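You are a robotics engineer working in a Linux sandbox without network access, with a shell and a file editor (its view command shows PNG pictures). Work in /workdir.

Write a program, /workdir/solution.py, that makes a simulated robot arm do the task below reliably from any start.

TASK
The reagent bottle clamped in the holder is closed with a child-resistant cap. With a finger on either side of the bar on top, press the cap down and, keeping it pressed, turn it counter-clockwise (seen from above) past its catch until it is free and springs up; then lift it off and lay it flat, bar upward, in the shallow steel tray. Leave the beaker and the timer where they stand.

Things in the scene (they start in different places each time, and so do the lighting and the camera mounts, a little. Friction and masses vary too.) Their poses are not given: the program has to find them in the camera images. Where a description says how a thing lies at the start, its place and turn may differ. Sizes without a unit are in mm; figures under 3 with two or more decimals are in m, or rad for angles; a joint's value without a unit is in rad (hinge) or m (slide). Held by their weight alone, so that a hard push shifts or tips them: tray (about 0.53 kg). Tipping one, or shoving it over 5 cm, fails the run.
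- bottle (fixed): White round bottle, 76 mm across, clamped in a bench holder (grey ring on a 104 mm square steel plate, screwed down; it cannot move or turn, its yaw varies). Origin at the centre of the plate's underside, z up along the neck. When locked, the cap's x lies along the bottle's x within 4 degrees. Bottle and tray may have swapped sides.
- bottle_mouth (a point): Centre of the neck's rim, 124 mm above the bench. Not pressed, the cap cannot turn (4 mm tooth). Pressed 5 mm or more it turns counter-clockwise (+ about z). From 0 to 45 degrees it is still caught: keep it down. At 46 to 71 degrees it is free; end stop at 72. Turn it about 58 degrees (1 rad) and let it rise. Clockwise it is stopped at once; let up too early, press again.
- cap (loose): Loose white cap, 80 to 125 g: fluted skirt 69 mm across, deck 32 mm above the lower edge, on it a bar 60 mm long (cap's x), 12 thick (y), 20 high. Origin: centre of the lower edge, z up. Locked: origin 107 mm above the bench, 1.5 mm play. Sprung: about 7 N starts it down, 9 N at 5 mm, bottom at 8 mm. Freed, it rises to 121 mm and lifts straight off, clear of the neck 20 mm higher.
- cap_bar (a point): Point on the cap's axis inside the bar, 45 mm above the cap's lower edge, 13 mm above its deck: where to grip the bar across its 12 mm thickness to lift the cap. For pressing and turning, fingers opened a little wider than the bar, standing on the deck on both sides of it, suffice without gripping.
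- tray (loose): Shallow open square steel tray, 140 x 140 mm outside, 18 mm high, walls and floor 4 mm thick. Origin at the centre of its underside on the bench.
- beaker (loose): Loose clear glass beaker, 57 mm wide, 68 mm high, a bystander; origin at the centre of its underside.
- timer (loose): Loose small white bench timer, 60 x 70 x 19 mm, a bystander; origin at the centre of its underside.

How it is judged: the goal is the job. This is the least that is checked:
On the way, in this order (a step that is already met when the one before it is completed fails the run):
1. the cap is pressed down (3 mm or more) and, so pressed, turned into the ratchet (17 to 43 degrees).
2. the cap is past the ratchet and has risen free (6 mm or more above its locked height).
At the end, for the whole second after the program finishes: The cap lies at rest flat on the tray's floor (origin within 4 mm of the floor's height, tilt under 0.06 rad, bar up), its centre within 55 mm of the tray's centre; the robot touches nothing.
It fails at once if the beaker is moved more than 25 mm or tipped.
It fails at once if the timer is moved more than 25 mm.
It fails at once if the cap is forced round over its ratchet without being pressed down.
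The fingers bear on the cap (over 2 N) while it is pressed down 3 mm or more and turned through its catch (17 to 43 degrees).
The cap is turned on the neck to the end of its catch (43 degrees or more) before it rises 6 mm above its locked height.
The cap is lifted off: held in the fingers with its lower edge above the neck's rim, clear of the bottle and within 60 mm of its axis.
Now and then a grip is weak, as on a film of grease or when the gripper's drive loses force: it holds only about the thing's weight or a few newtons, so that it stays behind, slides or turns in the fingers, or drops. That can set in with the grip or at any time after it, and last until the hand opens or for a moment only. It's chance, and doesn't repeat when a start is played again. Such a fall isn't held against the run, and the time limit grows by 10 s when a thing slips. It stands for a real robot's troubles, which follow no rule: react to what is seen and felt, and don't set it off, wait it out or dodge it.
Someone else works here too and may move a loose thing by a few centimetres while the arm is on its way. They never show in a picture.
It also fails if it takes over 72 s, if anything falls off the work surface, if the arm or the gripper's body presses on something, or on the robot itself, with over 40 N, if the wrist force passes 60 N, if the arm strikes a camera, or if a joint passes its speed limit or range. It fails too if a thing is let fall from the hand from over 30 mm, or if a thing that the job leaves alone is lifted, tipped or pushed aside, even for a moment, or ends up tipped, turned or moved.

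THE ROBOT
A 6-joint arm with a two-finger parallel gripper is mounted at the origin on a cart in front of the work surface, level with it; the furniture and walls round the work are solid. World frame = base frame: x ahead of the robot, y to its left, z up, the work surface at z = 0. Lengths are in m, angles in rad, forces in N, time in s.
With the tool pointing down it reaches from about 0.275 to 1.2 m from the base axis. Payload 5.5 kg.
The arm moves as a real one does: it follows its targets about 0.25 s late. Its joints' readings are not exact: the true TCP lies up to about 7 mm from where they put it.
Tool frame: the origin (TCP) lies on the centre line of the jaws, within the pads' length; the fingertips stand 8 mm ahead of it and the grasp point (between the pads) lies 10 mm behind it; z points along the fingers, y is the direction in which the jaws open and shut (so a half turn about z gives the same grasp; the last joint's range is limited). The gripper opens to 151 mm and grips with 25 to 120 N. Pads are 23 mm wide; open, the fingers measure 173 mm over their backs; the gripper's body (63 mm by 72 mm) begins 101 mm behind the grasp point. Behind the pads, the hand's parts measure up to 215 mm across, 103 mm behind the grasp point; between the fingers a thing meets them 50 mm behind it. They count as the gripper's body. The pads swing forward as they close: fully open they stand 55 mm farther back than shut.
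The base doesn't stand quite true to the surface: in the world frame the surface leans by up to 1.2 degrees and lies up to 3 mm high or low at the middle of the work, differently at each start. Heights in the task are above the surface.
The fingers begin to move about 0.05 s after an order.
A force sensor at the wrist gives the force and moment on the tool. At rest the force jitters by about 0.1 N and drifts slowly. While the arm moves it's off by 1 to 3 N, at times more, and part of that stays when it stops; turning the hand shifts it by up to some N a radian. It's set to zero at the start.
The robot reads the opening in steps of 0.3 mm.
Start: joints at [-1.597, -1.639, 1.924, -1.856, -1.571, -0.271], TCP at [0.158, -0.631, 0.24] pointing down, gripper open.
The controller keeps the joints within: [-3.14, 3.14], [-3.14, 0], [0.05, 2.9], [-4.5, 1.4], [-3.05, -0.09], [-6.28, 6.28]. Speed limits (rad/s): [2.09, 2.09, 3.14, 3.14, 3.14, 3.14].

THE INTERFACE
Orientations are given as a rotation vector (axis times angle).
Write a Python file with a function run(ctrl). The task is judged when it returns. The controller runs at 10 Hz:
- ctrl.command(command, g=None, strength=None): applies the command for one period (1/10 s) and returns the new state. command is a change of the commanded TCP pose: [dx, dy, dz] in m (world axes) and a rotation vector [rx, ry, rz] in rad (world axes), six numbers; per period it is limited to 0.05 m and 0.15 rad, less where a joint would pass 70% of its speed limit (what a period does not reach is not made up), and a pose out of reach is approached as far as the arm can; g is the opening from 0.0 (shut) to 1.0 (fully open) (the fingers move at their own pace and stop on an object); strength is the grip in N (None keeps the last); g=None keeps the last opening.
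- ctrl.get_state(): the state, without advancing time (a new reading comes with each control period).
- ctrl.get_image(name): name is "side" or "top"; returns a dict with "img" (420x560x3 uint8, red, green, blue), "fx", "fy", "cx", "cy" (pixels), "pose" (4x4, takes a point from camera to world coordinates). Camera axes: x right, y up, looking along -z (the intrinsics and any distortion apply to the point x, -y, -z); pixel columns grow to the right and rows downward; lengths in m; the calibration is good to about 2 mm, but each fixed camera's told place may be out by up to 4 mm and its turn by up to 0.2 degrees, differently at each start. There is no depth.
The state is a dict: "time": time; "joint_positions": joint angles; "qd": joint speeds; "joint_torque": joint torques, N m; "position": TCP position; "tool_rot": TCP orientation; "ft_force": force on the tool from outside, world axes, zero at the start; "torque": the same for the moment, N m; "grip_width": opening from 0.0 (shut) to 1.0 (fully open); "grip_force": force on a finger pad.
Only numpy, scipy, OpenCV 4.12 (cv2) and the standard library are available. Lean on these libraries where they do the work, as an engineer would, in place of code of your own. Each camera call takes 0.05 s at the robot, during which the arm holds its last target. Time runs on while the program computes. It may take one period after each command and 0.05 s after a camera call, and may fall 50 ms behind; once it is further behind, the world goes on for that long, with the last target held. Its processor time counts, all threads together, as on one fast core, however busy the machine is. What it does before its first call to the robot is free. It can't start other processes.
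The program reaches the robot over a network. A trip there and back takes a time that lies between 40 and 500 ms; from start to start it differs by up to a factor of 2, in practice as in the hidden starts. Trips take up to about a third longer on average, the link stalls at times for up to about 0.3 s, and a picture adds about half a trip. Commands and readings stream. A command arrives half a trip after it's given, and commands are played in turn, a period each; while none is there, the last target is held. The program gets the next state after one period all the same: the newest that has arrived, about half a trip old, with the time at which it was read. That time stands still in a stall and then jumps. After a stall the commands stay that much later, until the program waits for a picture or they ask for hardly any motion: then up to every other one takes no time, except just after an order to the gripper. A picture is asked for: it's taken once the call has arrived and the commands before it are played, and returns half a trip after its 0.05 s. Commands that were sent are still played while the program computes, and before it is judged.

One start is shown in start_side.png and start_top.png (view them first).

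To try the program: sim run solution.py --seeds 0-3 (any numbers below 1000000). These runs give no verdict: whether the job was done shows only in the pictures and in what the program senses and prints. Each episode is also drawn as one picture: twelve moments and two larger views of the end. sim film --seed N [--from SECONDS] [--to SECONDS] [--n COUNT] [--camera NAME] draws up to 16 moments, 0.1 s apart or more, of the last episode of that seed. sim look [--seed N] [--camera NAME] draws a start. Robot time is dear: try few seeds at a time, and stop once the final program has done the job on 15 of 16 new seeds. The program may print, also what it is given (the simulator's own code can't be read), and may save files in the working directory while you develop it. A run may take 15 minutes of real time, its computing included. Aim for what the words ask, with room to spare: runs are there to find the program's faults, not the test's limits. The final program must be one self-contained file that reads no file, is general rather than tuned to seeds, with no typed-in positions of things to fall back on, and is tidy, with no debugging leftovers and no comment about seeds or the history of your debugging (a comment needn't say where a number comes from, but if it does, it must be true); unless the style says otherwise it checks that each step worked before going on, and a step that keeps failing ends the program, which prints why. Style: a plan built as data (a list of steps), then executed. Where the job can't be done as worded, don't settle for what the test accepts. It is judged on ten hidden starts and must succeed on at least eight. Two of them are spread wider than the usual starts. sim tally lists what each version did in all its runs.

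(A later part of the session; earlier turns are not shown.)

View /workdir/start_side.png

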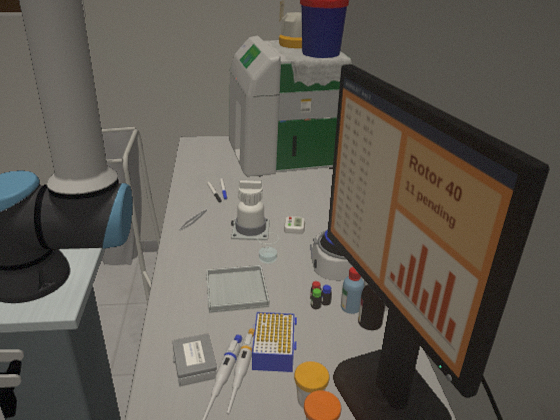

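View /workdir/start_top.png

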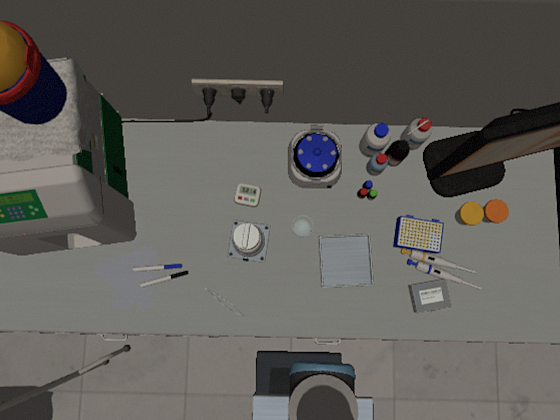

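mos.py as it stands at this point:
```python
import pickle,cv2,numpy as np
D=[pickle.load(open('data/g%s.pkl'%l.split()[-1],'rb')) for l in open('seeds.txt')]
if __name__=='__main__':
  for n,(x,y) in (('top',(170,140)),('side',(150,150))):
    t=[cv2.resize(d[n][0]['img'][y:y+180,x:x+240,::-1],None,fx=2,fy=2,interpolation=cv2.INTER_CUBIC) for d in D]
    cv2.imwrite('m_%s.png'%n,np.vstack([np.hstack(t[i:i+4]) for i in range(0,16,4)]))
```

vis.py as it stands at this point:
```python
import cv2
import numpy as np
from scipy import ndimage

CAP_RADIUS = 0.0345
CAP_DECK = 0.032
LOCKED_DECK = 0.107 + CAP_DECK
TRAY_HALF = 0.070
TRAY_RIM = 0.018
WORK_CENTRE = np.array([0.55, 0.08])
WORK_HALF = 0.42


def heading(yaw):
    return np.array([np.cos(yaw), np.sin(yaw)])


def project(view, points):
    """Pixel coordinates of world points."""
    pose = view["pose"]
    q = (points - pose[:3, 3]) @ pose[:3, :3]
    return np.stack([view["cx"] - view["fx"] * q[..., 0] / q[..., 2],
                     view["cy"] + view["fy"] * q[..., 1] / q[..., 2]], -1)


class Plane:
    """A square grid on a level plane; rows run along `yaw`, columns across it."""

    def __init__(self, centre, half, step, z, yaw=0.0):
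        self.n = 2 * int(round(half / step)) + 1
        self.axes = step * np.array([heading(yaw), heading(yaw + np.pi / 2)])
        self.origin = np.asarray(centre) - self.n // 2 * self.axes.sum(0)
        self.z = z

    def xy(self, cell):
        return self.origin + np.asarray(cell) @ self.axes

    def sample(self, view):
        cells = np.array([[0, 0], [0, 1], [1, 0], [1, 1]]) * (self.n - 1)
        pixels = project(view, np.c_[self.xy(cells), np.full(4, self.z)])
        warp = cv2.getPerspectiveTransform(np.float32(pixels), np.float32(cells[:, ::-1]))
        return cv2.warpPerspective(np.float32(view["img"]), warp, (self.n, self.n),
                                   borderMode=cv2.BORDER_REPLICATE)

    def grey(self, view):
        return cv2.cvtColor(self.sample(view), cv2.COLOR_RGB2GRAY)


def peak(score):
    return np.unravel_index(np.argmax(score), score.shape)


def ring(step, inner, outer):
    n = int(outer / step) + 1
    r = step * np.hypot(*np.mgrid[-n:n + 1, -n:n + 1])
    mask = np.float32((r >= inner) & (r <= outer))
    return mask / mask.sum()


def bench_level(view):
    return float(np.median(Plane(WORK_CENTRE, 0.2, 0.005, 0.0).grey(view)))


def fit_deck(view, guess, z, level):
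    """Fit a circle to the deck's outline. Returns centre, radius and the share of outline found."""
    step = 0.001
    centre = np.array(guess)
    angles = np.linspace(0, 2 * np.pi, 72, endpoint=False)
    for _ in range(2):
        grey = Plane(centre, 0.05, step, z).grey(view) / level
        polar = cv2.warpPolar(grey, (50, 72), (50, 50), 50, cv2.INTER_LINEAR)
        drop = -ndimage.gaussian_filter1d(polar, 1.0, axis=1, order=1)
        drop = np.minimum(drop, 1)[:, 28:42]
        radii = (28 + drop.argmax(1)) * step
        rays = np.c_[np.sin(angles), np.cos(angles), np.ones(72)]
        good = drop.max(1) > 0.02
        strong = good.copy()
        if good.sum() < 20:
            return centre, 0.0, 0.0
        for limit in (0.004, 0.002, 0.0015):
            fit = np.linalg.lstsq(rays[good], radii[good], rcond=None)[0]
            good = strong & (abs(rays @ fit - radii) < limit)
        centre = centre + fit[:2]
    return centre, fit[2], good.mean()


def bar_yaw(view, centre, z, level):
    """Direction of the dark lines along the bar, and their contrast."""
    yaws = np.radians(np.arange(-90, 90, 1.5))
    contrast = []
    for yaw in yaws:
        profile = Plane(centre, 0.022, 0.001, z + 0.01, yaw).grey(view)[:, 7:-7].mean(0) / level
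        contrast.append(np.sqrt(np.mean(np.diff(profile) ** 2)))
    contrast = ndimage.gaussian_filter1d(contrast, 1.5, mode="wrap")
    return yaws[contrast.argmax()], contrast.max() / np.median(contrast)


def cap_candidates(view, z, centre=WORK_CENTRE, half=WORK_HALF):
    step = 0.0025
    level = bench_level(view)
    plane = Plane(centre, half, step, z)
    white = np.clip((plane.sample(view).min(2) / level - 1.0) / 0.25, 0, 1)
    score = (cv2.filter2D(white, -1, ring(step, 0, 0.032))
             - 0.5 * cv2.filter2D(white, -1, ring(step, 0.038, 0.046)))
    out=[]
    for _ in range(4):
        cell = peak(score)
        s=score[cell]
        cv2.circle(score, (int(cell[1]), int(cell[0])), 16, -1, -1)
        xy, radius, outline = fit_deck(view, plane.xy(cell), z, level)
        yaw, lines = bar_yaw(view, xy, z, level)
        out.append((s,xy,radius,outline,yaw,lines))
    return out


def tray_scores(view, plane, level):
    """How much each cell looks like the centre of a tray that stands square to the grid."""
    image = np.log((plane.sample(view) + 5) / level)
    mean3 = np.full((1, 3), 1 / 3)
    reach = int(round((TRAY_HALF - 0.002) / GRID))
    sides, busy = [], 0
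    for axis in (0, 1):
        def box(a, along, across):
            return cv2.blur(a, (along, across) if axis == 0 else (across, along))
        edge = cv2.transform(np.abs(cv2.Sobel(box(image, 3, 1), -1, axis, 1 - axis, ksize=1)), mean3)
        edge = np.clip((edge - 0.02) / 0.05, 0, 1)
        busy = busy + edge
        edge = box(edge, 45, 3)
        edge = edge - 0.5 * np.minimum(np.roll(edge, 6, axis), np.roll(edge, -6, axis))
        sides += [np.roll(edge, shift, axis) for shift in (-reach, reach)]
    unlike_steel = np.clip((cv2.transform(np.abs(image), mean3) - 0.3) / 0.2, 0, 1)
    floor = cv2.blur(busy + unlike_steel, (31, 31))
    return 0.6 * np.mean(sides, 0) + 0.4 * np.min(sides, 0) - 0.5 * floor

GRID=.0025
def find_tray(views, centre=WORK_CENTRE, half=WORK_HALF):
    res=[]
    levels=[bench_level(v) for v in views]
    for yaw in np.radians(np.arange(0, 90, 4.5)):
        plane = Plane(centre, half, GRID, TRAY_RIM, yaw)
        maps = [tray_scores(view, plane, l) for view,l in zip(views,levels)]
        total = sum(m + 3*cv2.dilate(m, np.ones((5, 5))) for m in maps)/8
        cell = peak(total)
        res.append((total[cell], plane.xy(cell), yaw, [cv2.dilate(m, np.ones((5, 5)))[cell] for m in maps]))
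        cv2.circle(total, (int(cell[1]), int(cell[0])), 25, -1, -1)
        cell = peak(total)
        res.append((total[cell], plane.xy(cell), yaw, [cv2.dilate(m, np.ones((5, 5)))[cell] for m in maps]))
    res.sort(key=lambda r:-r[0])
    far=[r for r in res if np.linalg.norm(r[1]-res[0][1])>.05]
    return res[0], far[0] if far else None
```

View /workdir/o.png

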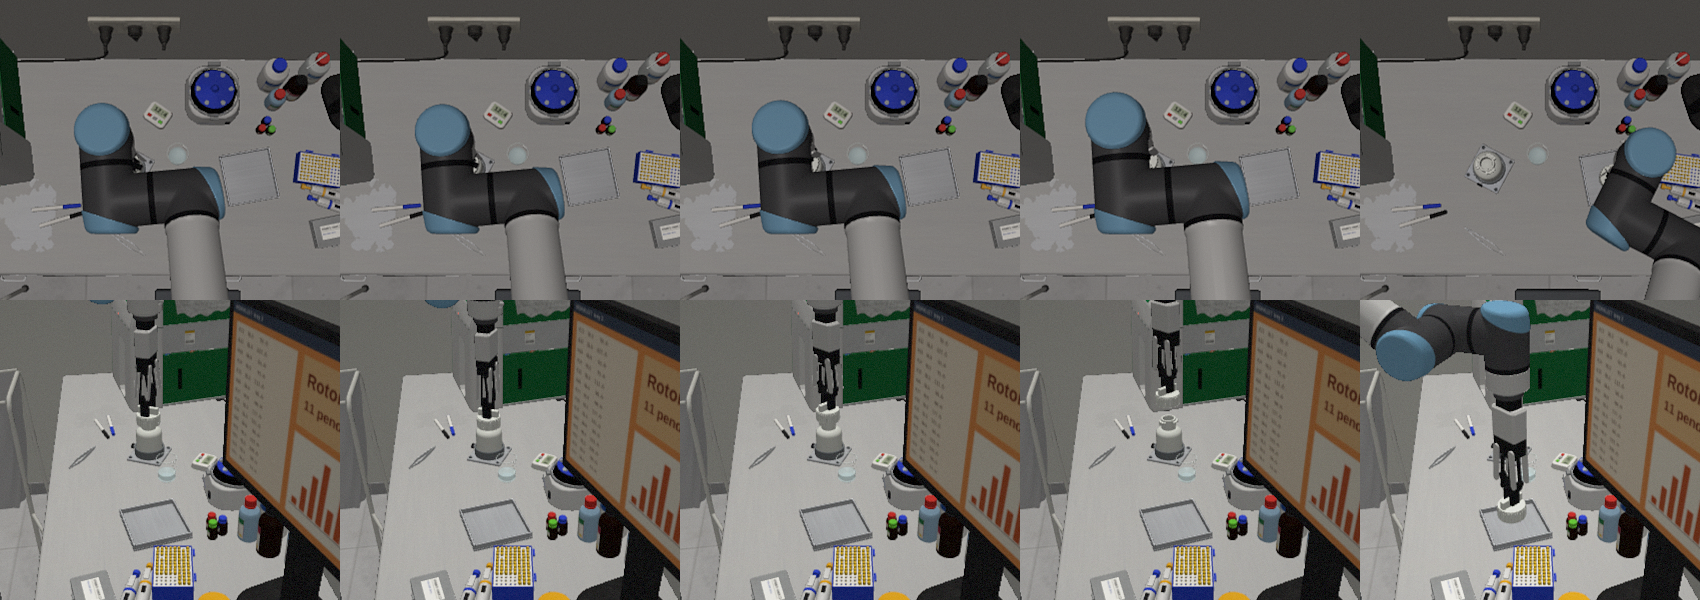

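```bash
cd /workdir; cat > solution.py <<'E'
"""Open a child-resistant cap and lay it in the tray.

The cameras give the places to within about a centimetre; touch does the rest.
The job is the list PLAN at the end of the file, worked off by run().
Units: m, rad, N, s.
"""
from collections import Counter, namedtuple

import cv2
import numpy as np
from scipy import ndimage
from scipy.spatial.transform import Rotation

# The things.
CAP_DECK = 0.032                    # deck above the cap's lower edge
LOCKED_DECK = 0.107 + CAP_DECK      # deck above the bench
FREED_DECK = 0.121 + CAP_DECK
CAP_STROKE = 0.008
CAP_RADIUS = 0.0345
BAR_THICKNESS = 0.012
TRAY_HALF = 0.070
TRAY_WALL = 0.004                   # walls and floor
TRAY_RIM = 0.018
BENCH_LEAN = 0.021
TIME_LIMIT = 72.0

# The robot.
PERIOD = 0.1
FULL_OPENING = 0.151
FINGER_LINK = 0.080                 # radius of the arc on which the pads swing
FINGERTIP = 0.008                   # ahead of the TCP
UP = np.array([0.0, 0.0, 1.0])

# How the job is done.
TRAVEL_Z = 0.23
PARK = np.array([0.28, -0.42, TRAVEL_Z])    # out of the cameras' view of the work
WIDE_GAP = 0.046                    # clears the bar in spite of camera and arm errors
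LOOSE_GAP = 0.024
TURNING_GAP = 0.0155
TURN = 1.06                         # 1 rad for the cap and a little for the slack in the gap
GRIP = 30.0
TIP_CLEARANCE = 0.0025              # fingertips above the deck when gripping
LIFT = 0.040
HOVER = 0.095                       # the cap's lower edge over the tray, higher than the beaker
MAX_FAILURES = 3

# The part of the bench that is searched, and the grid it is sampled on.
WORK_CENTRE = np.array([0.55, 0.08])
WORK_HALF = 0.42
GRID = 0.0025

Cap = namedtuple("Cap", "xy yaw deck")
Tray = namedtuple("Tray", "xy yaw score")


class StepFailed(Exception):
    """A step's check did not hold."""


def require(condition, reason):
    if not condition:
        raise StepFailed(reason)


def heading(yaw):
    return np.array([np.cos(yaw), np.sin(yaw)])


# ---------------------------------------------------------------- vision

def project(view, points):
    """Pixel coordinates of world points."""
    pose = view["pose"]
    q = (points - pose[:3, 3]) @ pose[:3, :3]
    return np.stack([view["cx"] - view["fx"] * q[..., 0] / q[..., 2],
                     view["cy"] + view["fy"] * q[..., 1] / q[..., 2]], -1)


class Plane:
    """A square grid at height z. Its first index runs along `yaw`, its second across it."""

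    def __init__(self, centre, half, step, z, yaw=0.0):
        self.n = 2 * int(round(half / step)) + 1
        self.axes = step * np.array([heading(yaw), heading(yaw + np.pi / 2)])
        self.origin = centre - self.n // 2 * self.axes.sum(0)
        self.z = z

    def xy(self, cell):
        return self.origin + np.asarray(cell) @ self.axes

    def sample(self, view, image=None):
        """The view's picture (or another image in its pixels) as it falls on the grid."""
        cells = np.array([[0, 0], [0, 1], [1, 0], [1, 1]]) * (self.n - 1)
        pixels = project(view, np.c_[self.xy(cells), np.full(4, self.z)])
        warp = cv2.getPerspectiveTransform(np.float32(pixels), np.float32(cells[:, ::-1]))
        image = np.float32(view["img"] if image is None else image)
        return cv2.warpPerspective(image, warp, (self.n, self.n), borderMode=cv2.BORDER_REPLICATE)


def relative_to_bench(view):
    """The picture divided by the bench's colour, which takes the lighting out."""
    bench = np.median(Plane(WORK_CENTRE, 0.2, 0.005, 0.0).sample(view), axis=(0, 1))
    return np.float32((view["img"] + 5.0) / (bench + 5.0))


def peak(score):
    return np.unravel_index(np.argmax(score), score.shape)


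def ring_mean(image, inner, outer):
    n = int(outer / GRID) + 1
    radius = GRID * np.hypot(*np.mgrid[-n:n + 1, -n:n + 1])
    kernel = np.float32((radius >= inner) & (radius <= outer))
    return cv2.filter2D(image, -1, kernel / kernel.sum())


def fit_deck(view, grey, centre, z):
    """Fit a circle to a bright disc's edge: centre, radius and the share of the edge on it."""
    mm, count, nearest, farthest = 0.001, 72, 26, 42
    angles = np.linspace(0, 2 * np.pi, count, endpoint=False)
    rays = np.c_[np.sin(angles), np.cos(angles), np.ones(count)]
    for _ in range(2):
        patch = Plane(centre, 50 * mm, mm, z).sample(view, grey)
        polar = cv2.warpPolar(patch, (50, count), (50, 50), 50, cv2.INTER_LINEAR)
        drop = -ndimage.gaussian_filter1d(polar, 1.0, axis=1, order=1)[:, nearest:farthest]
        radii = (nearest + drop.argmax(1)) * mm
        good = strong = drop.max(1) > 0.02
        for limit in (4 * mm, 2 * mm, 1.5 * mm):
            if good.sum() < count / 4:
                return centre, 0.0, 0.0
            fit = np.linalg.lstsq(rays[good], radii[good], rcond=None)[0]
            good = strong & (abs(rays @ fit - radii) < limit)
        centre = centre + fit[:2]
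    return centre, fit[2], good.mean()


def fit_bar(view, grey, centre, z):
    """Direction of the dark lines along the bar, and how far it stands out from the others."""
    yaws = np.radians(np.arange(-90, 90, 1.5))
    contrast = []
    for yaw in yaws:
        patch = Plane(centre, 0.022, 0.001, z + 0.01, yaw).sample(view, grey)
        contrast.append(np.std(np.diff(patch[:, 7:-7].mean(0))))
    contrast = ndimage.gaussian_filter1d(contrast, 1.5, mode="wrap")
    return yaws[contrast.argmax()], contrast.max() / np.median(contrast)


def find_cap(view, deck, centre=WORK_CENTRE, half=WORK_HALF):
    """The upright cap with its deck at the given height: a white disc with a bar. Or None."""
    image = relative_to_bench(view)
    grey = image.mean(2)
    plane = Plane(centre, half + CAP_RADIUS, GRID, deck)
    white = np.clip((plane.sample(view, (grey + image.min(2)) / 2) - 1) / 0.25, 0, 1)
    score = ring_mean(white, 0, 0.032) - 0.5 * ring_mean(white, 0.038, 0.046)
    best, best_quality = None, 0.35
    for _ in range(8):
        cell = peak(score)
        whiteness = score[cell]
        if whiteness <= best_quality:
            break
        cv2.circle(score, (int(cell[1]), int(cell[0])), 16, -1, -1)
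        xy, radius, roundness = fit_deck(view, grey, plane.xy(cell), deck)
        if 0.030 < radius < 0.037 and whiteness * roundness > best_quality:
            yaw, contrast = fit_bar(view, grey, xy, deck)
            if contrast > 3:
                best, best_quality = Cap(xy, yaw, deck), whiteness * roundness
    return best


def silhouette(view, posts):
    """Mask of the pixels covered by upright cylinders, each given as (xy, radius, height)."""
    mask = np.zeros(view["img"].shape[:2], np.float32)
    circle = heading(np.linspace(0, 2 * np.pi, 24)).T
    for xy, radius, height in posts:
        rims = [np.c_[xy + radius * circle, np.full(len(circle), z)] for z in (0, height)]
        hull = cv2.convexHull(np.int32(np.round(project(view, np.vstack(rims)))))
        cv2.fillConvexPoly(mask, hull, 1)
    return mask


def tray_scores(image, hidden):
    """How much each cell looks like the middle of four walls, square to the grid, on a plain floor."""
    mean3 = np.full((1, 3), 1 / 3)
    reach = int(round((TRAY_HALF - TRAY_WALL / 2) / GRID))
    walls = []
    clutter = np.clip((cv2.transform(np.abs(image), mean3) - 0.3) / 0.2, 0, 1)
    for axis, order in ((0, 1), (1, -1)):
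        slope = cv2.Sobel(cv2.blur(image, (3, 1)[::order]), -1, axis, 1 - axis, ksize=1)
        edge = np.clip((cv2.transform(np.abs(slope), mean3) - 0.02) / 0.05, 0, 1)
        clutter += edge
        line = cv2.blur(edge * (1 - hidden), (45, 3)[::order])
        line -= 0.5 * np.minimum(np.roll(line, 6, axis), np.roll(line, -6, axis))
        line += 0.35 * cv2.blur(hidden, (45, 3)[::order])
        walls += [np.roll(line, shift, axis) for shift in (-reach, reach)]
    floor = cv2.blur(clutter * (1 - hidden), (31, 31))
    return 0.6 * np.mean(walls, 0) + 0.4 * np.min(walls, 0) - 0.5 * floor


def find_tray(views, posts, centre=WORK_CENTRE, half=WORK_HALF):
    """The best place for the tray within `half` of `centre`, given the posts that may hide it."""
    layers = [(view, np.log(relative_to_bench(view)), silhouette(view, posts)) for view in views]
    border = int(0.09 / GRID)
    slack = np.ones((5, 5) if len(views) > 1 else (1, 1))   # the cameras disagree a little
    found = []
    for yaw in np.radians(np.arange(0, 90, 4.5)):
        plane = Plane(centre, half + border * GRID, GRID, TRAY_RIM, yaw)
        maps = [tray_scores(plane.sample(view, image), plane.sample(view, hidden))
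                for view, image, hidden in layers]
        score = np.mean([0.25 * m + 0.75 * cv2.dilate(m, slack) for m in maps], 0)
        score = score[border:-border, border:-border]
        found.append(Tray(plane.xy(np.add(peak(score), border)), yaw, score.max()))
    return max(found, key=lambda tray: tray.score)


# ---------------------------------------------------------------- motion

def tcp_height(tip_z, gap):
    """TCP height that puts the fingertips at tip_z; they draw back as the jaws open."""
    return tip_z + FINGERTIP - (FINGER_LINK - np.sqrt(FINGER_LINK ** 2 - gap ** 2 / 4))


class Arm:
    """Keeps the commanded pose, tool pointing down, and copes with the link's delay."""

    def __init__(self, ctrl):
        self.ctrl = ctrl
        self.state = ctrl.get_state()
        self.delay = 0.7
        self.tare()

    @property
    def time(self):
        return self.state["time"]

    @property
    def position(self):
        return np.array(self.state["position"])

    @property
    def measured_yaw(self):
        x_axis = Rotation.from_rotvec(self.state["tool_rot"]).as_matrix()[:, 0]
        return np.arctan2(x_axis[1], x_axis[0])

    @property
    def force(self):
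        return self.state["ft_force"] - self.force_zero

    @property
    def twist(self):
        return self.state["torque"][2] - self.twist_zero

    @property
    def gap(self):
        return self.state["grip_width"] * FULL_OPENING

    def tare(self):
        """At rest and free of contact: take the readings as the commanded pose and as no load."""
        self.target, self.yaw = self.position, self.measured_yaw
        self.force_zero = np.array(self.state["ft_force"])
        self.twist_zero = self.state["torque"][2]

    def tick(self, move=(0.0, 0.0, 0.0), turn=0.0, gap=None):
        opening = None if gap is None else gap / FULL_OPENING
        self.state = self.ctrl.command([*move, 0.0, 0.0, turn], g=opening, strength=GRIP)
        self.target = self.target + move
        self.yaw += turn

    def look(self, camera):
        view = self.ctrl.get_image(camera)
        self.tick()
        return view

    def time_the_link(self, gap):
        """Set a new opening and note how long it takes to hear of the fingers moving."""
        self.tick()
        start, before = self.time, self.gap
        while abs(self.gap - before) < 0.001 and self.time < start + 1.0:
            self.tick(gap=gap)
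        self.delay = self.time - start

    def settle(self):
        """Wait until the readings show the arm and the fingers at rest after the last command."""
        start = self.time
        while self.time < start + 3.0:
            then, position, gap = self.time, self.position, self.gap
            self.tick()
            elapsed = self.time - then
            if (self.time > start + self.delay + 0.15 and elapsed > 0.04
                    and np.linalg.norm(self.position - position) < 0.002 * elapsed
                    and abs(self.gap - gap) < 0.0005):
                return

    def set_gap(self, gap):
        self.tick(gap=gap)
        self.settle()

    def glide(self, *waypoints, yaw=None, speed=0.38, check=None):
        """Follow straight legs with a smooth start and stop, calling check() on the way."""
        path = np.array([self.target, *waypoints])
        along = np.r_[0, np.cumsum(np.linalg.norm(np.diff(path, axis=0), axis=1))]
        turn = 0.0 if yaw is None else yaw - self.yaw
        duration = max(np.pi / 2 * max(along[-1] / speed, abs(turn)), 2.6 * np.sqrt(along[-1]))
        shares = (1 - np.cos(np.linspace(0, np.pi, int(duration / PERIOD) + 2))) / 2
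        for share, advance in zip(shares[1:], np.diff(shares)):
            point = np.array([np.interp(share * along[-1], along, axis) for axis in path.T])
            self.tick(point - self.target, turn * advance)
            if check:
                check()

    def glide_to_height(self, z, **options):
        self.glide(np.r_[self.target[:2], z], **options)

    def feel_down(self, lowest, lead, threshold, check=None):
        """Go down until the upward force passes the threshold; the height there, or None.

        The command never runs more than `lead` ahead of the last reading, which bounds
        the force on a hard contact however late the readings come.
        """
        deadline = self.time + 12.0
        while self.force[2] < threshold:
            if self.position[2] < lowest or self.time > deadline:
                return None
            step = np.clip(self.target[2] - (self.position[2] - lead), 0, lead / 3)
            self.tick(-step * UP)
            if check:
                check()
        height = self.position[2]
        self.tick((height - self.target[2]) * UP)
        return height

    def yielding(self):
        """The small sideways move for one period that eases a sideways load."""
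        load = np.r_[self.force[:2], 0.0]
        size = np.linalg.norm(load)
        return load / max(size, 1.0) * np.clip(1.3e-5 * (size - 1.5), 0, 0.0003)


# ---------------------------------------------------------------- steps

class Job:
    """What the steps share."""

    def __init__(self, ctrl):
        self.arm = Arm(ctrl)
        self.cap = None             # as last seen
        self.bottle_xy = None
        self.tray = None
        self.tray_offset = None     # the tray's place less where the side camera shows it
        self.bench_z = 0.0          # the bench's height by the arm's readings, felt through the cap
        self.deck_z = None          # likewise the deck's, when locked
        self.turn_goal = None
        self.carry_offset = None    # the TCP less the middle of the held cap's lower edge

    def bottle_posts(self, capped):
        return [(self.bottle_xy, 0.045, 0.10),
                (self.bottle_xy, 0.041, 0.165) if capped else (self.bottle_xy, 0.032, 0.14)]

    def check_held(self):
        require(self.arm.gap > BAR_THICKNESS / 3, "the cap has slipped out of the fingers")


def survey(job):
    """Find the cap and the tray."""
    top, side = job.arm.look("top"), job.arm.look("side")
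    job.cap = find_cap(top, LOCKED_DECK)
    require(job.cap, "no cap in the top camera's picture")
    job.bottle_xy = job.cap.xy
    posts = job.bottle_posts(capped=True)
    tray = find_tray([top, side], posts)
    require(tray.score > 0.38, "no tray in the pictures")
    job.tray = find_tray([top], posts, tray.xy, 0.01)
    job.tray_offset = job.tray.xy - find_tray([side], posts, tray.xy, 0.02).xy
    job.arm.time_the_link(WIDE_GAP)


def move_over_cap(job, clearance):
    """Bring the open fingers to either side of the bar, `clearance` above the deck."""
    arm, cap = job.arm, job.cap
    arm.tick(gap=WIDE_GAP)
    goal = np.r_[cap.xy, tcp_height(job.bench_z + cap.deck + clearance, WIDE_GAP)]
    arm.glide(np.r_[cap.xy, TRAVEL_Z], yaw=cap.yaw)
    arm.glide(goal)
    arm.settle()
    require(np.linalg.norm(arm.position - goal) < 0.006, "the arm did not get to the cap")
    arm.tare()


def touch_deck(job):
    """Feel for the locked cap's deck. Its spring makes a brisk approach safe."""
    arm = job.arm
    move_over_cap(job, 0.020)
    height = arm.feel_down(arm.target[2] - 0.038, lead=0.006, threshold=4.0)
    require(height, "the fingers did not meet the cap's deck")
    job.deck_z = height - tcp_height(0, WIDE_GAP)
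    job.turn_goal = job.cap.yaw + TURN
    arm.glide_to_height(tcp_height(job.deck_z + 0.004, TURNING_GAP))
    arm.settle()


def centre_on_bar(job):
    """Close gently until one finger feels the bar, then move over so that it lies midway."""
    arm = job.arm
    arm.tare()
    across = np.r_[heading(arm.yaw + np.pi / 2), 0.0]
    order, deadline = arm.gap, arm.time + 10.0
    while abs(arm.force @ across) < 2.0 and arm.state["grip_force"] < 3.0:
        require(arm.gap > BAR_THICKNESS / 2 and arm.time < deadline, "no bar between the fingers")
        order = min(order, max(order - 0.002, arm.gap - 0.005))
        arm.tick(gap=order)
    shift = np.sign(arm.force @ across) * max(arm.gap - BAR_THICKNESS, 0) / 2
    centre = arm.position + shift * across
    arm.tick(gap=max(arm.gap, TURNING_GAP))
    arm.glide(centre)
    arm.settle()


def press(job):
    """Push the cap to the bottom of its stroke and hold it just short of that."""
    arm = job.arm
    arm.tick(gap=TURNING_GAP)
    arm.glide_to_height(tcp_height(job.deck_z - 0.005, TURNING_GAP))
    arm.settle()
    spring = arm.force[2]
    require(4.0 < spring < 16.0, f"the cap pushes back with {spring:.1f} N, unlike its spring")
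    bottom = arm.feel_down(arm.target[2] - 0.008, lead=0.0017, threshold=spring + 4.0)
    require(bottom, "the cap did not bottom out")
    job.deck_z = bottom - tcp_height(0, TURNING_GAP) + CAP_STROKE
    job.bench_z = job.deck_z - LOCKED_DECK


def turn(job):
    """Turn the pressed cap, giving way sideways so that the hand goes round the neck's axis."""
    arm = job.arm
    deadline = arm.time + 12.0
    while arm.yaw < job.turn_goal - 1e-6:
        require(arm.force[2] > 3.0, "the fingers no longer press the cap")
        require(arm.time < deadline, "the sideways load on the cap does not ease")
        if abs(arm.twist) > 0.5:    # at a stop; whether it is the end stop shows in the next step
            arm.glide(arm.target, yaw=arm.measured_yaw - 0.05)
            break
        pace = np.clip((16.0 - np.linalg.norm(arm.force[:2])) / 8.0, 0, 1)
        arm.tick(arm.yielding(), min(0.035 * pace, job.turn_goal - arm.yaw))
    arm.settle()


def let_rise(job):
    """Ease off. A freed cap follows the fingers above its locked height."""
    arm = job.arm
    arm.glide_to_height(tcp_height(job.deck_z + 0.005, TURNING_GAP), speed=0.03)
    arm.settle()
    following = arm.force[2]
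    arm.tick(gap=LOOSE_GAP)
    arm.glide_to_height(tcp_height(job.bench_z + FREED_DECK + TIP_CLEARANCE, BAR_THICKNESS), speed=0.03)
    arm.settle()
    job.turn_goal = max(job.turn_goal, arm.yaw + 0.25)
    require(following - arm.force[2] > 1.5, "the cap is still caught")
    job.cap = job.cap._replace(deck=FREED_DECK)


def grip(job):
    """Grip the bar and ease any sideways load, so that the cap lifts straight."""
    arm = job.arm
    if arm.gap < TURNING_GAP:
        arm.set_gap(LOOSE_GAP)
    arm.tare()
    arm.set_gap(0.0)
    require(BAR_THICKNESS / 3 < arm.gap < TURNING_GAP, "the fingers did not close on the bar")
    require(arm.state["grip_force"] > GRIP / 2, "the grip is weak")
    deadline = arm.time + 2.5
    while np.linalg.norm(arm.force[:2]) > 4.0 and arm.time < deadline:
        arm.tick(arm.yielding())
    job.carry_offset = arm.target - np.r_[job.cap.xy, job.bench_z + job.cap.deck - CAP_DECK]


def lift(job):
    """Lift the cap straight up: clear of the neck, or from the bench to above the bottle."""
    arm = job.arm
    in_tray = np.linalg.norm(job.cap.xy - job.tray.xy) < TRAY_HALF
    edge = HOVER if in_tray else FREED_DECK - CAP_DECK + LIFT
    arm.glide_to_height(job.bench_z + edge + job.carry_offset[2], speed=0.12, check=job.check_held)
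    arm.settle()
    job.check_held()


def over_tray(job, height):
    """TCP position that holds the cap's lower edge `height` above the middle of the tray's floor."""
    return np.r_[job.tray.xy, job.bench_z + TRAY_WALL + height] + job.carry_offset


def carry(job):
    """Take the cap over the tray, keeping its height until it is past the bottle."""
    arm = job.arm
    goal = over_tray(job, HOVER)
    way = goal[:2] - arm.target[:2]
    length = max(np.linalg.norm(way), 1e-6)
    past_bottle = max((job.bottle_xy - arm.target[:2]) @ way / length, 0) + 0.11
    corner = arm.target + np.r_[way * min(past_bottle / length, 1), 0.0]
    arm.glide(corner, goal, speed=0.25, check=job.check_held)
    arm.settle()
    job.check_held()


def sight_tray(job):
    """Look again, since the tray may have been moved. The arm hides it from the top camera."""
    seen = find_tray([job.arm.look("side")], job.bottle_posts(capped=False),
                     job.tray.xy - job.tray_offset, 0.08)
    require(seen.score > 0.35, "the tray is no longer to be seen")
    job.tray = seen._replace(xy=seen.xy + job.tray_offset)


def lay_down(job):
    """Lower the cap until the floor bears it, from high enough for one that has slid in the grip."""
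    arm = job.arm
    floor = over_tray(job, 0.0)[2]
    doubt = 0.002 + BENCH_LEAN * np.linalg.norm(job.tray.xy - job.bottle_xy)
    arm.glide(over_tray(job, 0.06), over_tray(job, 0.015 + doubt), speed=0.15, check=job.check_held)
    arm.settle()
    arm.tare()
    height = (arm.feel_down(floor + doubt / 2, lead=0.0024, threshold=3.0, check=job.check_held)
              or arm.feel_down(floor - doubt - 0.008, lead=0.0016, threshold=3.0, check=job.check_held))
    require(height, "the cap did not meet the tray's floor")
    arm.settle()


def let_go(job):
    """Open the fingers and rise clear."""
    arm = job.arm
    arm.set_gap(LOOSE_GAP + 0.008)
    require(arm.gap > LOOSE_GAP, "the fingers did not open")
    arm.glide_to_height(TRAVEL_Z)


def look_from_afar(job):
    """Get the arm out of the way and find the cap and the tray again."""
    arm = job.arm
    arm.glide(PARK)
    arm.settle()
    top = arm.look("top")
    job.cap = find_cap(top, FREED_DECK, job.bottle_xy, 0.01) or find_cap(top, TRAY_WALL + CAP_DECK)
    require(job.cap, "the cap is not to be seen lying bar upward")
    posts = job.bottle_posts(capped=False) + [(job.cap.xy, CAP_RADIUS + 0.005, CAP_DECK)]
    tray = find_tray([top], posts, job.tray.xy, 0.08)
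    if tray.score > 0.3:
        job.tray = tray


def cap_in_tray(job):
    """Whether the cap, as last seen, lies wholly within the tray's walls."""
    offset = job.cap.xy - job.tray.xy
    spread = max(abs(offset @ heading(job.tray.yaw + angle)) for angle in (0, np.pi / 2))
    return spread < TRAY_HALF - TRAY_WALL - CAP_RADIUS - 0.002


def inspect(job):
    """See that the cap lies in the tray, if there is time left to look."""
    if job.arm.time > TIME_LIMIT - 7.0:
        print("no time left for a last look")
        return
    look_from_afar(job)
    require(cap_in_tray(job), "the cap does not lie within the tray's walls")
    print(f"the cap lies {1000 * np.linalg.norm(job.cap.xy - job.tray.xy):.0f} mm from the tray's centre")


def reach_for_cap(job):
    """Stand the fingers on either side of the bar of the loose cap, wherever it now lies."""
    arm = job.arm
    on_neck = job.cap.deck == FREED_DECK
    move_over_cap(job, 0.006 if on_neck else 0.014)
    height = arm.feel_down(arm.target[2] - 0.030, lead=0.005 if on_neck else 0.002, threshold=2.5)
    require(height, "the fingers did not meet the cap's deck")
    deck = job.bench_z + FREED_DECK if on_neck else height - tcp_height(0, WIDE_GAP)
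    job.cap = job.cap._replace(deck=deck - job.bench_z)
    arm.glide_to_height(tcp_height(deck + TIP_CLEARANCE, BAR_THICKNESS))
    arm.settle()
    if on_neck:
        centre_on_bar(job)


# ---------------------------------------------------------------- the plan

# When a step fails, its `remedy` steps are run and the plan goes on from the step `resume`.
Step = namedtuple("Step", "action remedy resume")
FETCH_AGAIN = (let_go, look_from_afar, reach_for_cap)

PLAN = [
    Step(survey, (), survey),
    Step(touch_deck, (let_go,), touch_deck),
    Step(centre_on_bar, (let_go,), touch_deck),
    Step(press, (let_go,), touch_deck),
    Step(turn, (), press),
    Step(let_rise, (), press),
    Step(grip, (), grip),
    Step(lift, FETCH_AGAIN, grip),
    Step(carry, FETCH_AGAIN, grip),
    Step(sight_tray, (), sight_tray),
    Step(lay_down, FETCH_AGAIN, grip),
    Step(let_go, (), let_go),
    Step(inspect, (look_from_afar, reach_for_cap), grip),
]


def run(ctrl):
    job = Job(ctrl)
    failures = Counter()
    agenda = list(PLAN)
    while agenda:
        step = agenda.pop(0)
        name = step.action.__name__
        try:
            step.action(job)
            print(f"{job.arm.time:5.1f} s  {name}")
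        except StepFailed as reason:
            print(f"{job.arm.time:5.1f} s  {name} failed: {reason}")
            failures[name] += 1
            if failures[name] >= MAX_FAILURES:
                print(f"giving up: {name} failed {MAX_FAILURES} times")
                return
            if step.resume is None:
                agenda.insert(0, step)
            else:
                start = [entry.action for entry in PLAN].index(step.resume)
                agenda = [Step(action, (), None) for action in step.remedy] + PLAN[start:]
    print("done")
E
cat > rec.py <<'E'


_run = run
def run(ctrl):
    import pickle, sys
    log, pics, jobs = [], [], []
    class C:
        def get_state(s): return ctrl.get_state()
        def get_image(s, n):
            v = ctrl.get_image(n); pics.append((n, ctrl.get_state()['time'], v)); return v
        def command(s, c, g=None, strength=None):
            st = ctrl.command(c, g=g, strength=strength)
            f = sys._getframe(1); a = f.f_locals['self']; names = []
            while f and f.f_code.co_name != 'run':
                names.append(f.f_code.co_name)
                if 'job' in f.f_locals: jobs[:] = [f.f_locals['job']]
                f = f.f_back
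            log.append((names[-1] + ':' + names[1], a.target + c[:3], a.yaw + c[5], st, a.force_zero))
            return st
    try: _run(C())
    finally:
        j = jobs[0]; k = int(abs(pics[0][2]['pose'][0, 3]) * 1e6)
        pickle.dump((log, pics), open('/workdir/data/r%d.pkl' % k, 'wb'))
        print('key', k, 'delay %.2f' % j.arm.delay, 'bench_z %.1f' % (j.bench_z * 1e3), 'bottle', np.round(j.bottle_xy, 3), 'off', j.carry_offset, j.tray)
E
cat > t2.py <<'E'
from solution import *
from mos import D
import time
np.set_printoptions(precision=4,suppress=True); cv2.setNumThreads(1)
for i,d in enumerate(D):
    t=time.time();top,side=d['top'][0],d['side'][0]
    c=find_cap(top,LOCKED_DECK);posts=[(c.xy,.045,.1),(c.xy,.041,.165)]
    tr=find_tray([top,side],posts);a=find_tray([top],posts,tr.xy,.01);b=find_tray([side],posts,tr.xy,.02);t=time.time()-t
    e=find_tray([side],posts,tr.xy+[.02,.03],.08); f=find_tray([top],posts,tr.xy+[.02,.03],.08)
    print(i,c.xy,round(np.degrees(c.yaw)),tr.xy,'%.2f top %.2f side %.2f'%(tr.score,a.score,b.score),(a.xy-b.xy)*1e3,'wide',(e.xy-b.xy)*1e3,(f.xy-a.xy)*1e3,'t%.2f'%t, find_cap(top,.036))
E
python3 t2.py
```

```text
0 [0.5923 0.232 ] -27 [ 0.5654 -0.0973] 0.82 top 0.72 side 0.95 [3.7652 8.1898] wide [4.1571 2.1791] [ 2.079  -0.6812] t0.75 Cap(xy=array([0.6048, 0.2418]), yaw=np.float64(-0.47123889803846897), deck=0.036)
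1 [ 0.6213 -0.0391] 26 [0.5348 0.174 ] 0.66 top 0.77 side 0.59 [-7.0846  5.573 ] wide [ 4.9886 -1.4191] [0.2002 1.4655] t0.87 Cap(xy=array([ 0.6343, -0.0515]), yaw=np.float64(0.44505895925855404), deck=0.036)
2 [0.5551 0.1051] -24 [ 0.5041 -0.0634] 0.81 top 0.72 side 0.95 [-5.732  12.7652] wide [-2.9528  1.1907] [-1.2797 -1.7754] t0.84 Cap(xy=array([0.5667, 0.106 ]), yaw=np.float64(-0.4188790204786391), deck=0.036)
3 [ 0.5805 -0.0799] 4 [0.4614 0.0825] 0.76 top 0.68 side 0.97 [-1.6651 11.0557] wide [3.1205 0.8148] [-0.3262 -0.1968] t0.61 Cap(xy=array([ 0.5942, -0.0941]), yaw=np.float64(0.07853981633974483), deck=0.036)
4 [0.572 0.225] -24 [0.5731 0.005 ] 0.78 top 0.72 side 0.96 [-7.6774  9.9518] wide [0.2584 1.316 ] [-0.0371  0.9915] t0.94 Cap(xy=array([0.5819, 0.2335]), yaw=np.float64(-0.4188790204786391), deck=0.036)
5 [ 0.4139 -0.1439] -12 [0.5148 0.1649] 0.81 top 0.70 side 0.92 [-7.8858  0.5604] wide [-3.5894 -0.8186] [ 1.9867 -0.4224] t0.94 Cap(xy=array([ 0.4141, -0.1624]), yaw=np.float64(-0.20943951023931956), deck=0.036)
6 [0.5979 0.2133] -9 [0.479  0.0153] 0.68 top 0.46 side 0.95 [-8.1898 -3.7652] wide [0.1006 0.2466] [0.1006 0.2466] t1.00 Cap(xy=array([0.6103, 0.2229]), yaw=np.float64(-0.15707963267948966), deck=0.036)
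7 [0.4969 0.0469] -16 [0.5413 0.2553] 0.61 top 0.76 side 0.52 [ -2.5274 -10.8909] wide [-1.4877  1.7019] [-0.904 -0.729] t0.96 None
8 [0.5387 0.1999] 15 [ 0.5572 -0.051 ] 0.76 top 0.88 side 0.68 [-9.5769  5.7692] wide [ -5.3474 -17.0136] [0.2002 1.4655] t0.99 Cap(xy=array([0.5481, 0.206 ]), yaw=np.float64(0.2617993877991494), deck=0.036)
9 [0.5708 0.0547] 15 [0.5345 0.2248] 0.56 top 0.65 side 0.51 [13.4933  7.0129] wide [-1.5788 -0.6693] [-1.5788 -0.6693] t0.74 Cap(xy=array([0.5822, 0.0495]), yaw=np.float64(0.2617993877991494), deck=0.036)
10 [0.5352 0.1391] -20 [ 0.4879 -0.0789] 0.84 top 0.84 side 0.85 [7.1862 2.1287] wide [ 1.5269 -0.1454] [-3.9565 -1.4418] t0.60 Cap(xy=array([0.5424, 0.1422]), yaw=np.float64(-0.34033920413889424), deck=0.036)
11 [0.5079 0.1561] -26 [ 0.4395 -0.1469] 0.76 top 0.86 side 0.91 [-12.7208   9.3905] wide [0.4464 2.1808] [-0.3262 -0.1968] t0.79 Cap(xy=array([0.5163, 0.1589]), yaw=np.float64(-0.44505895925855404), deck=0.036)
12 [0.5858 0.362 ] 15 [0.4368 0.0209] 0.71 top 0.68 side 0.80 [2.1    7.6807] wide [0. 0.] [-0.273   0.8194] t0.91 Cap(xy=array([0.6006, 0.3812]), yaw=np.float64(0.2617993877991494), deck=0.036)
13 [0.551 0.074] -15 [0.5885 0.2643] 0.55 top 0.57 side 0.53 [3.2664 1.353 ] wide [-15.8625 -17.3828] [-0.323   0.5343] t0.59 Cap(xy=array([0.5605, 0.0723]), yaw=np.float64(-0.2617993877991494), deck=0.036)
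14 [0.6034 0.0216] 21 [0.6029 0.3212] 0.70 top 0.88 side 0.64 [ 0.1227 15.2064] wide [  2.6877 -23.0377] [-2.8595 -1.4634] t0.89 Cap(xy=array([0.62  , 0.0138]), yaw=np.float64(0.3665191429188092), deck=0.036)
15 [0.6127 0.3193] -26 [ 0.4814 -0.0901] 0.63 top 0.64 side 0.92 [-5.496  18.1602] wide [0.8081 1.5912] [0.2002 1.4655] t0.98 Cap(xy=array([0.6291, 0.3391]), yaw=np.float64(-0.44505895925855404), deck=0.036)
```

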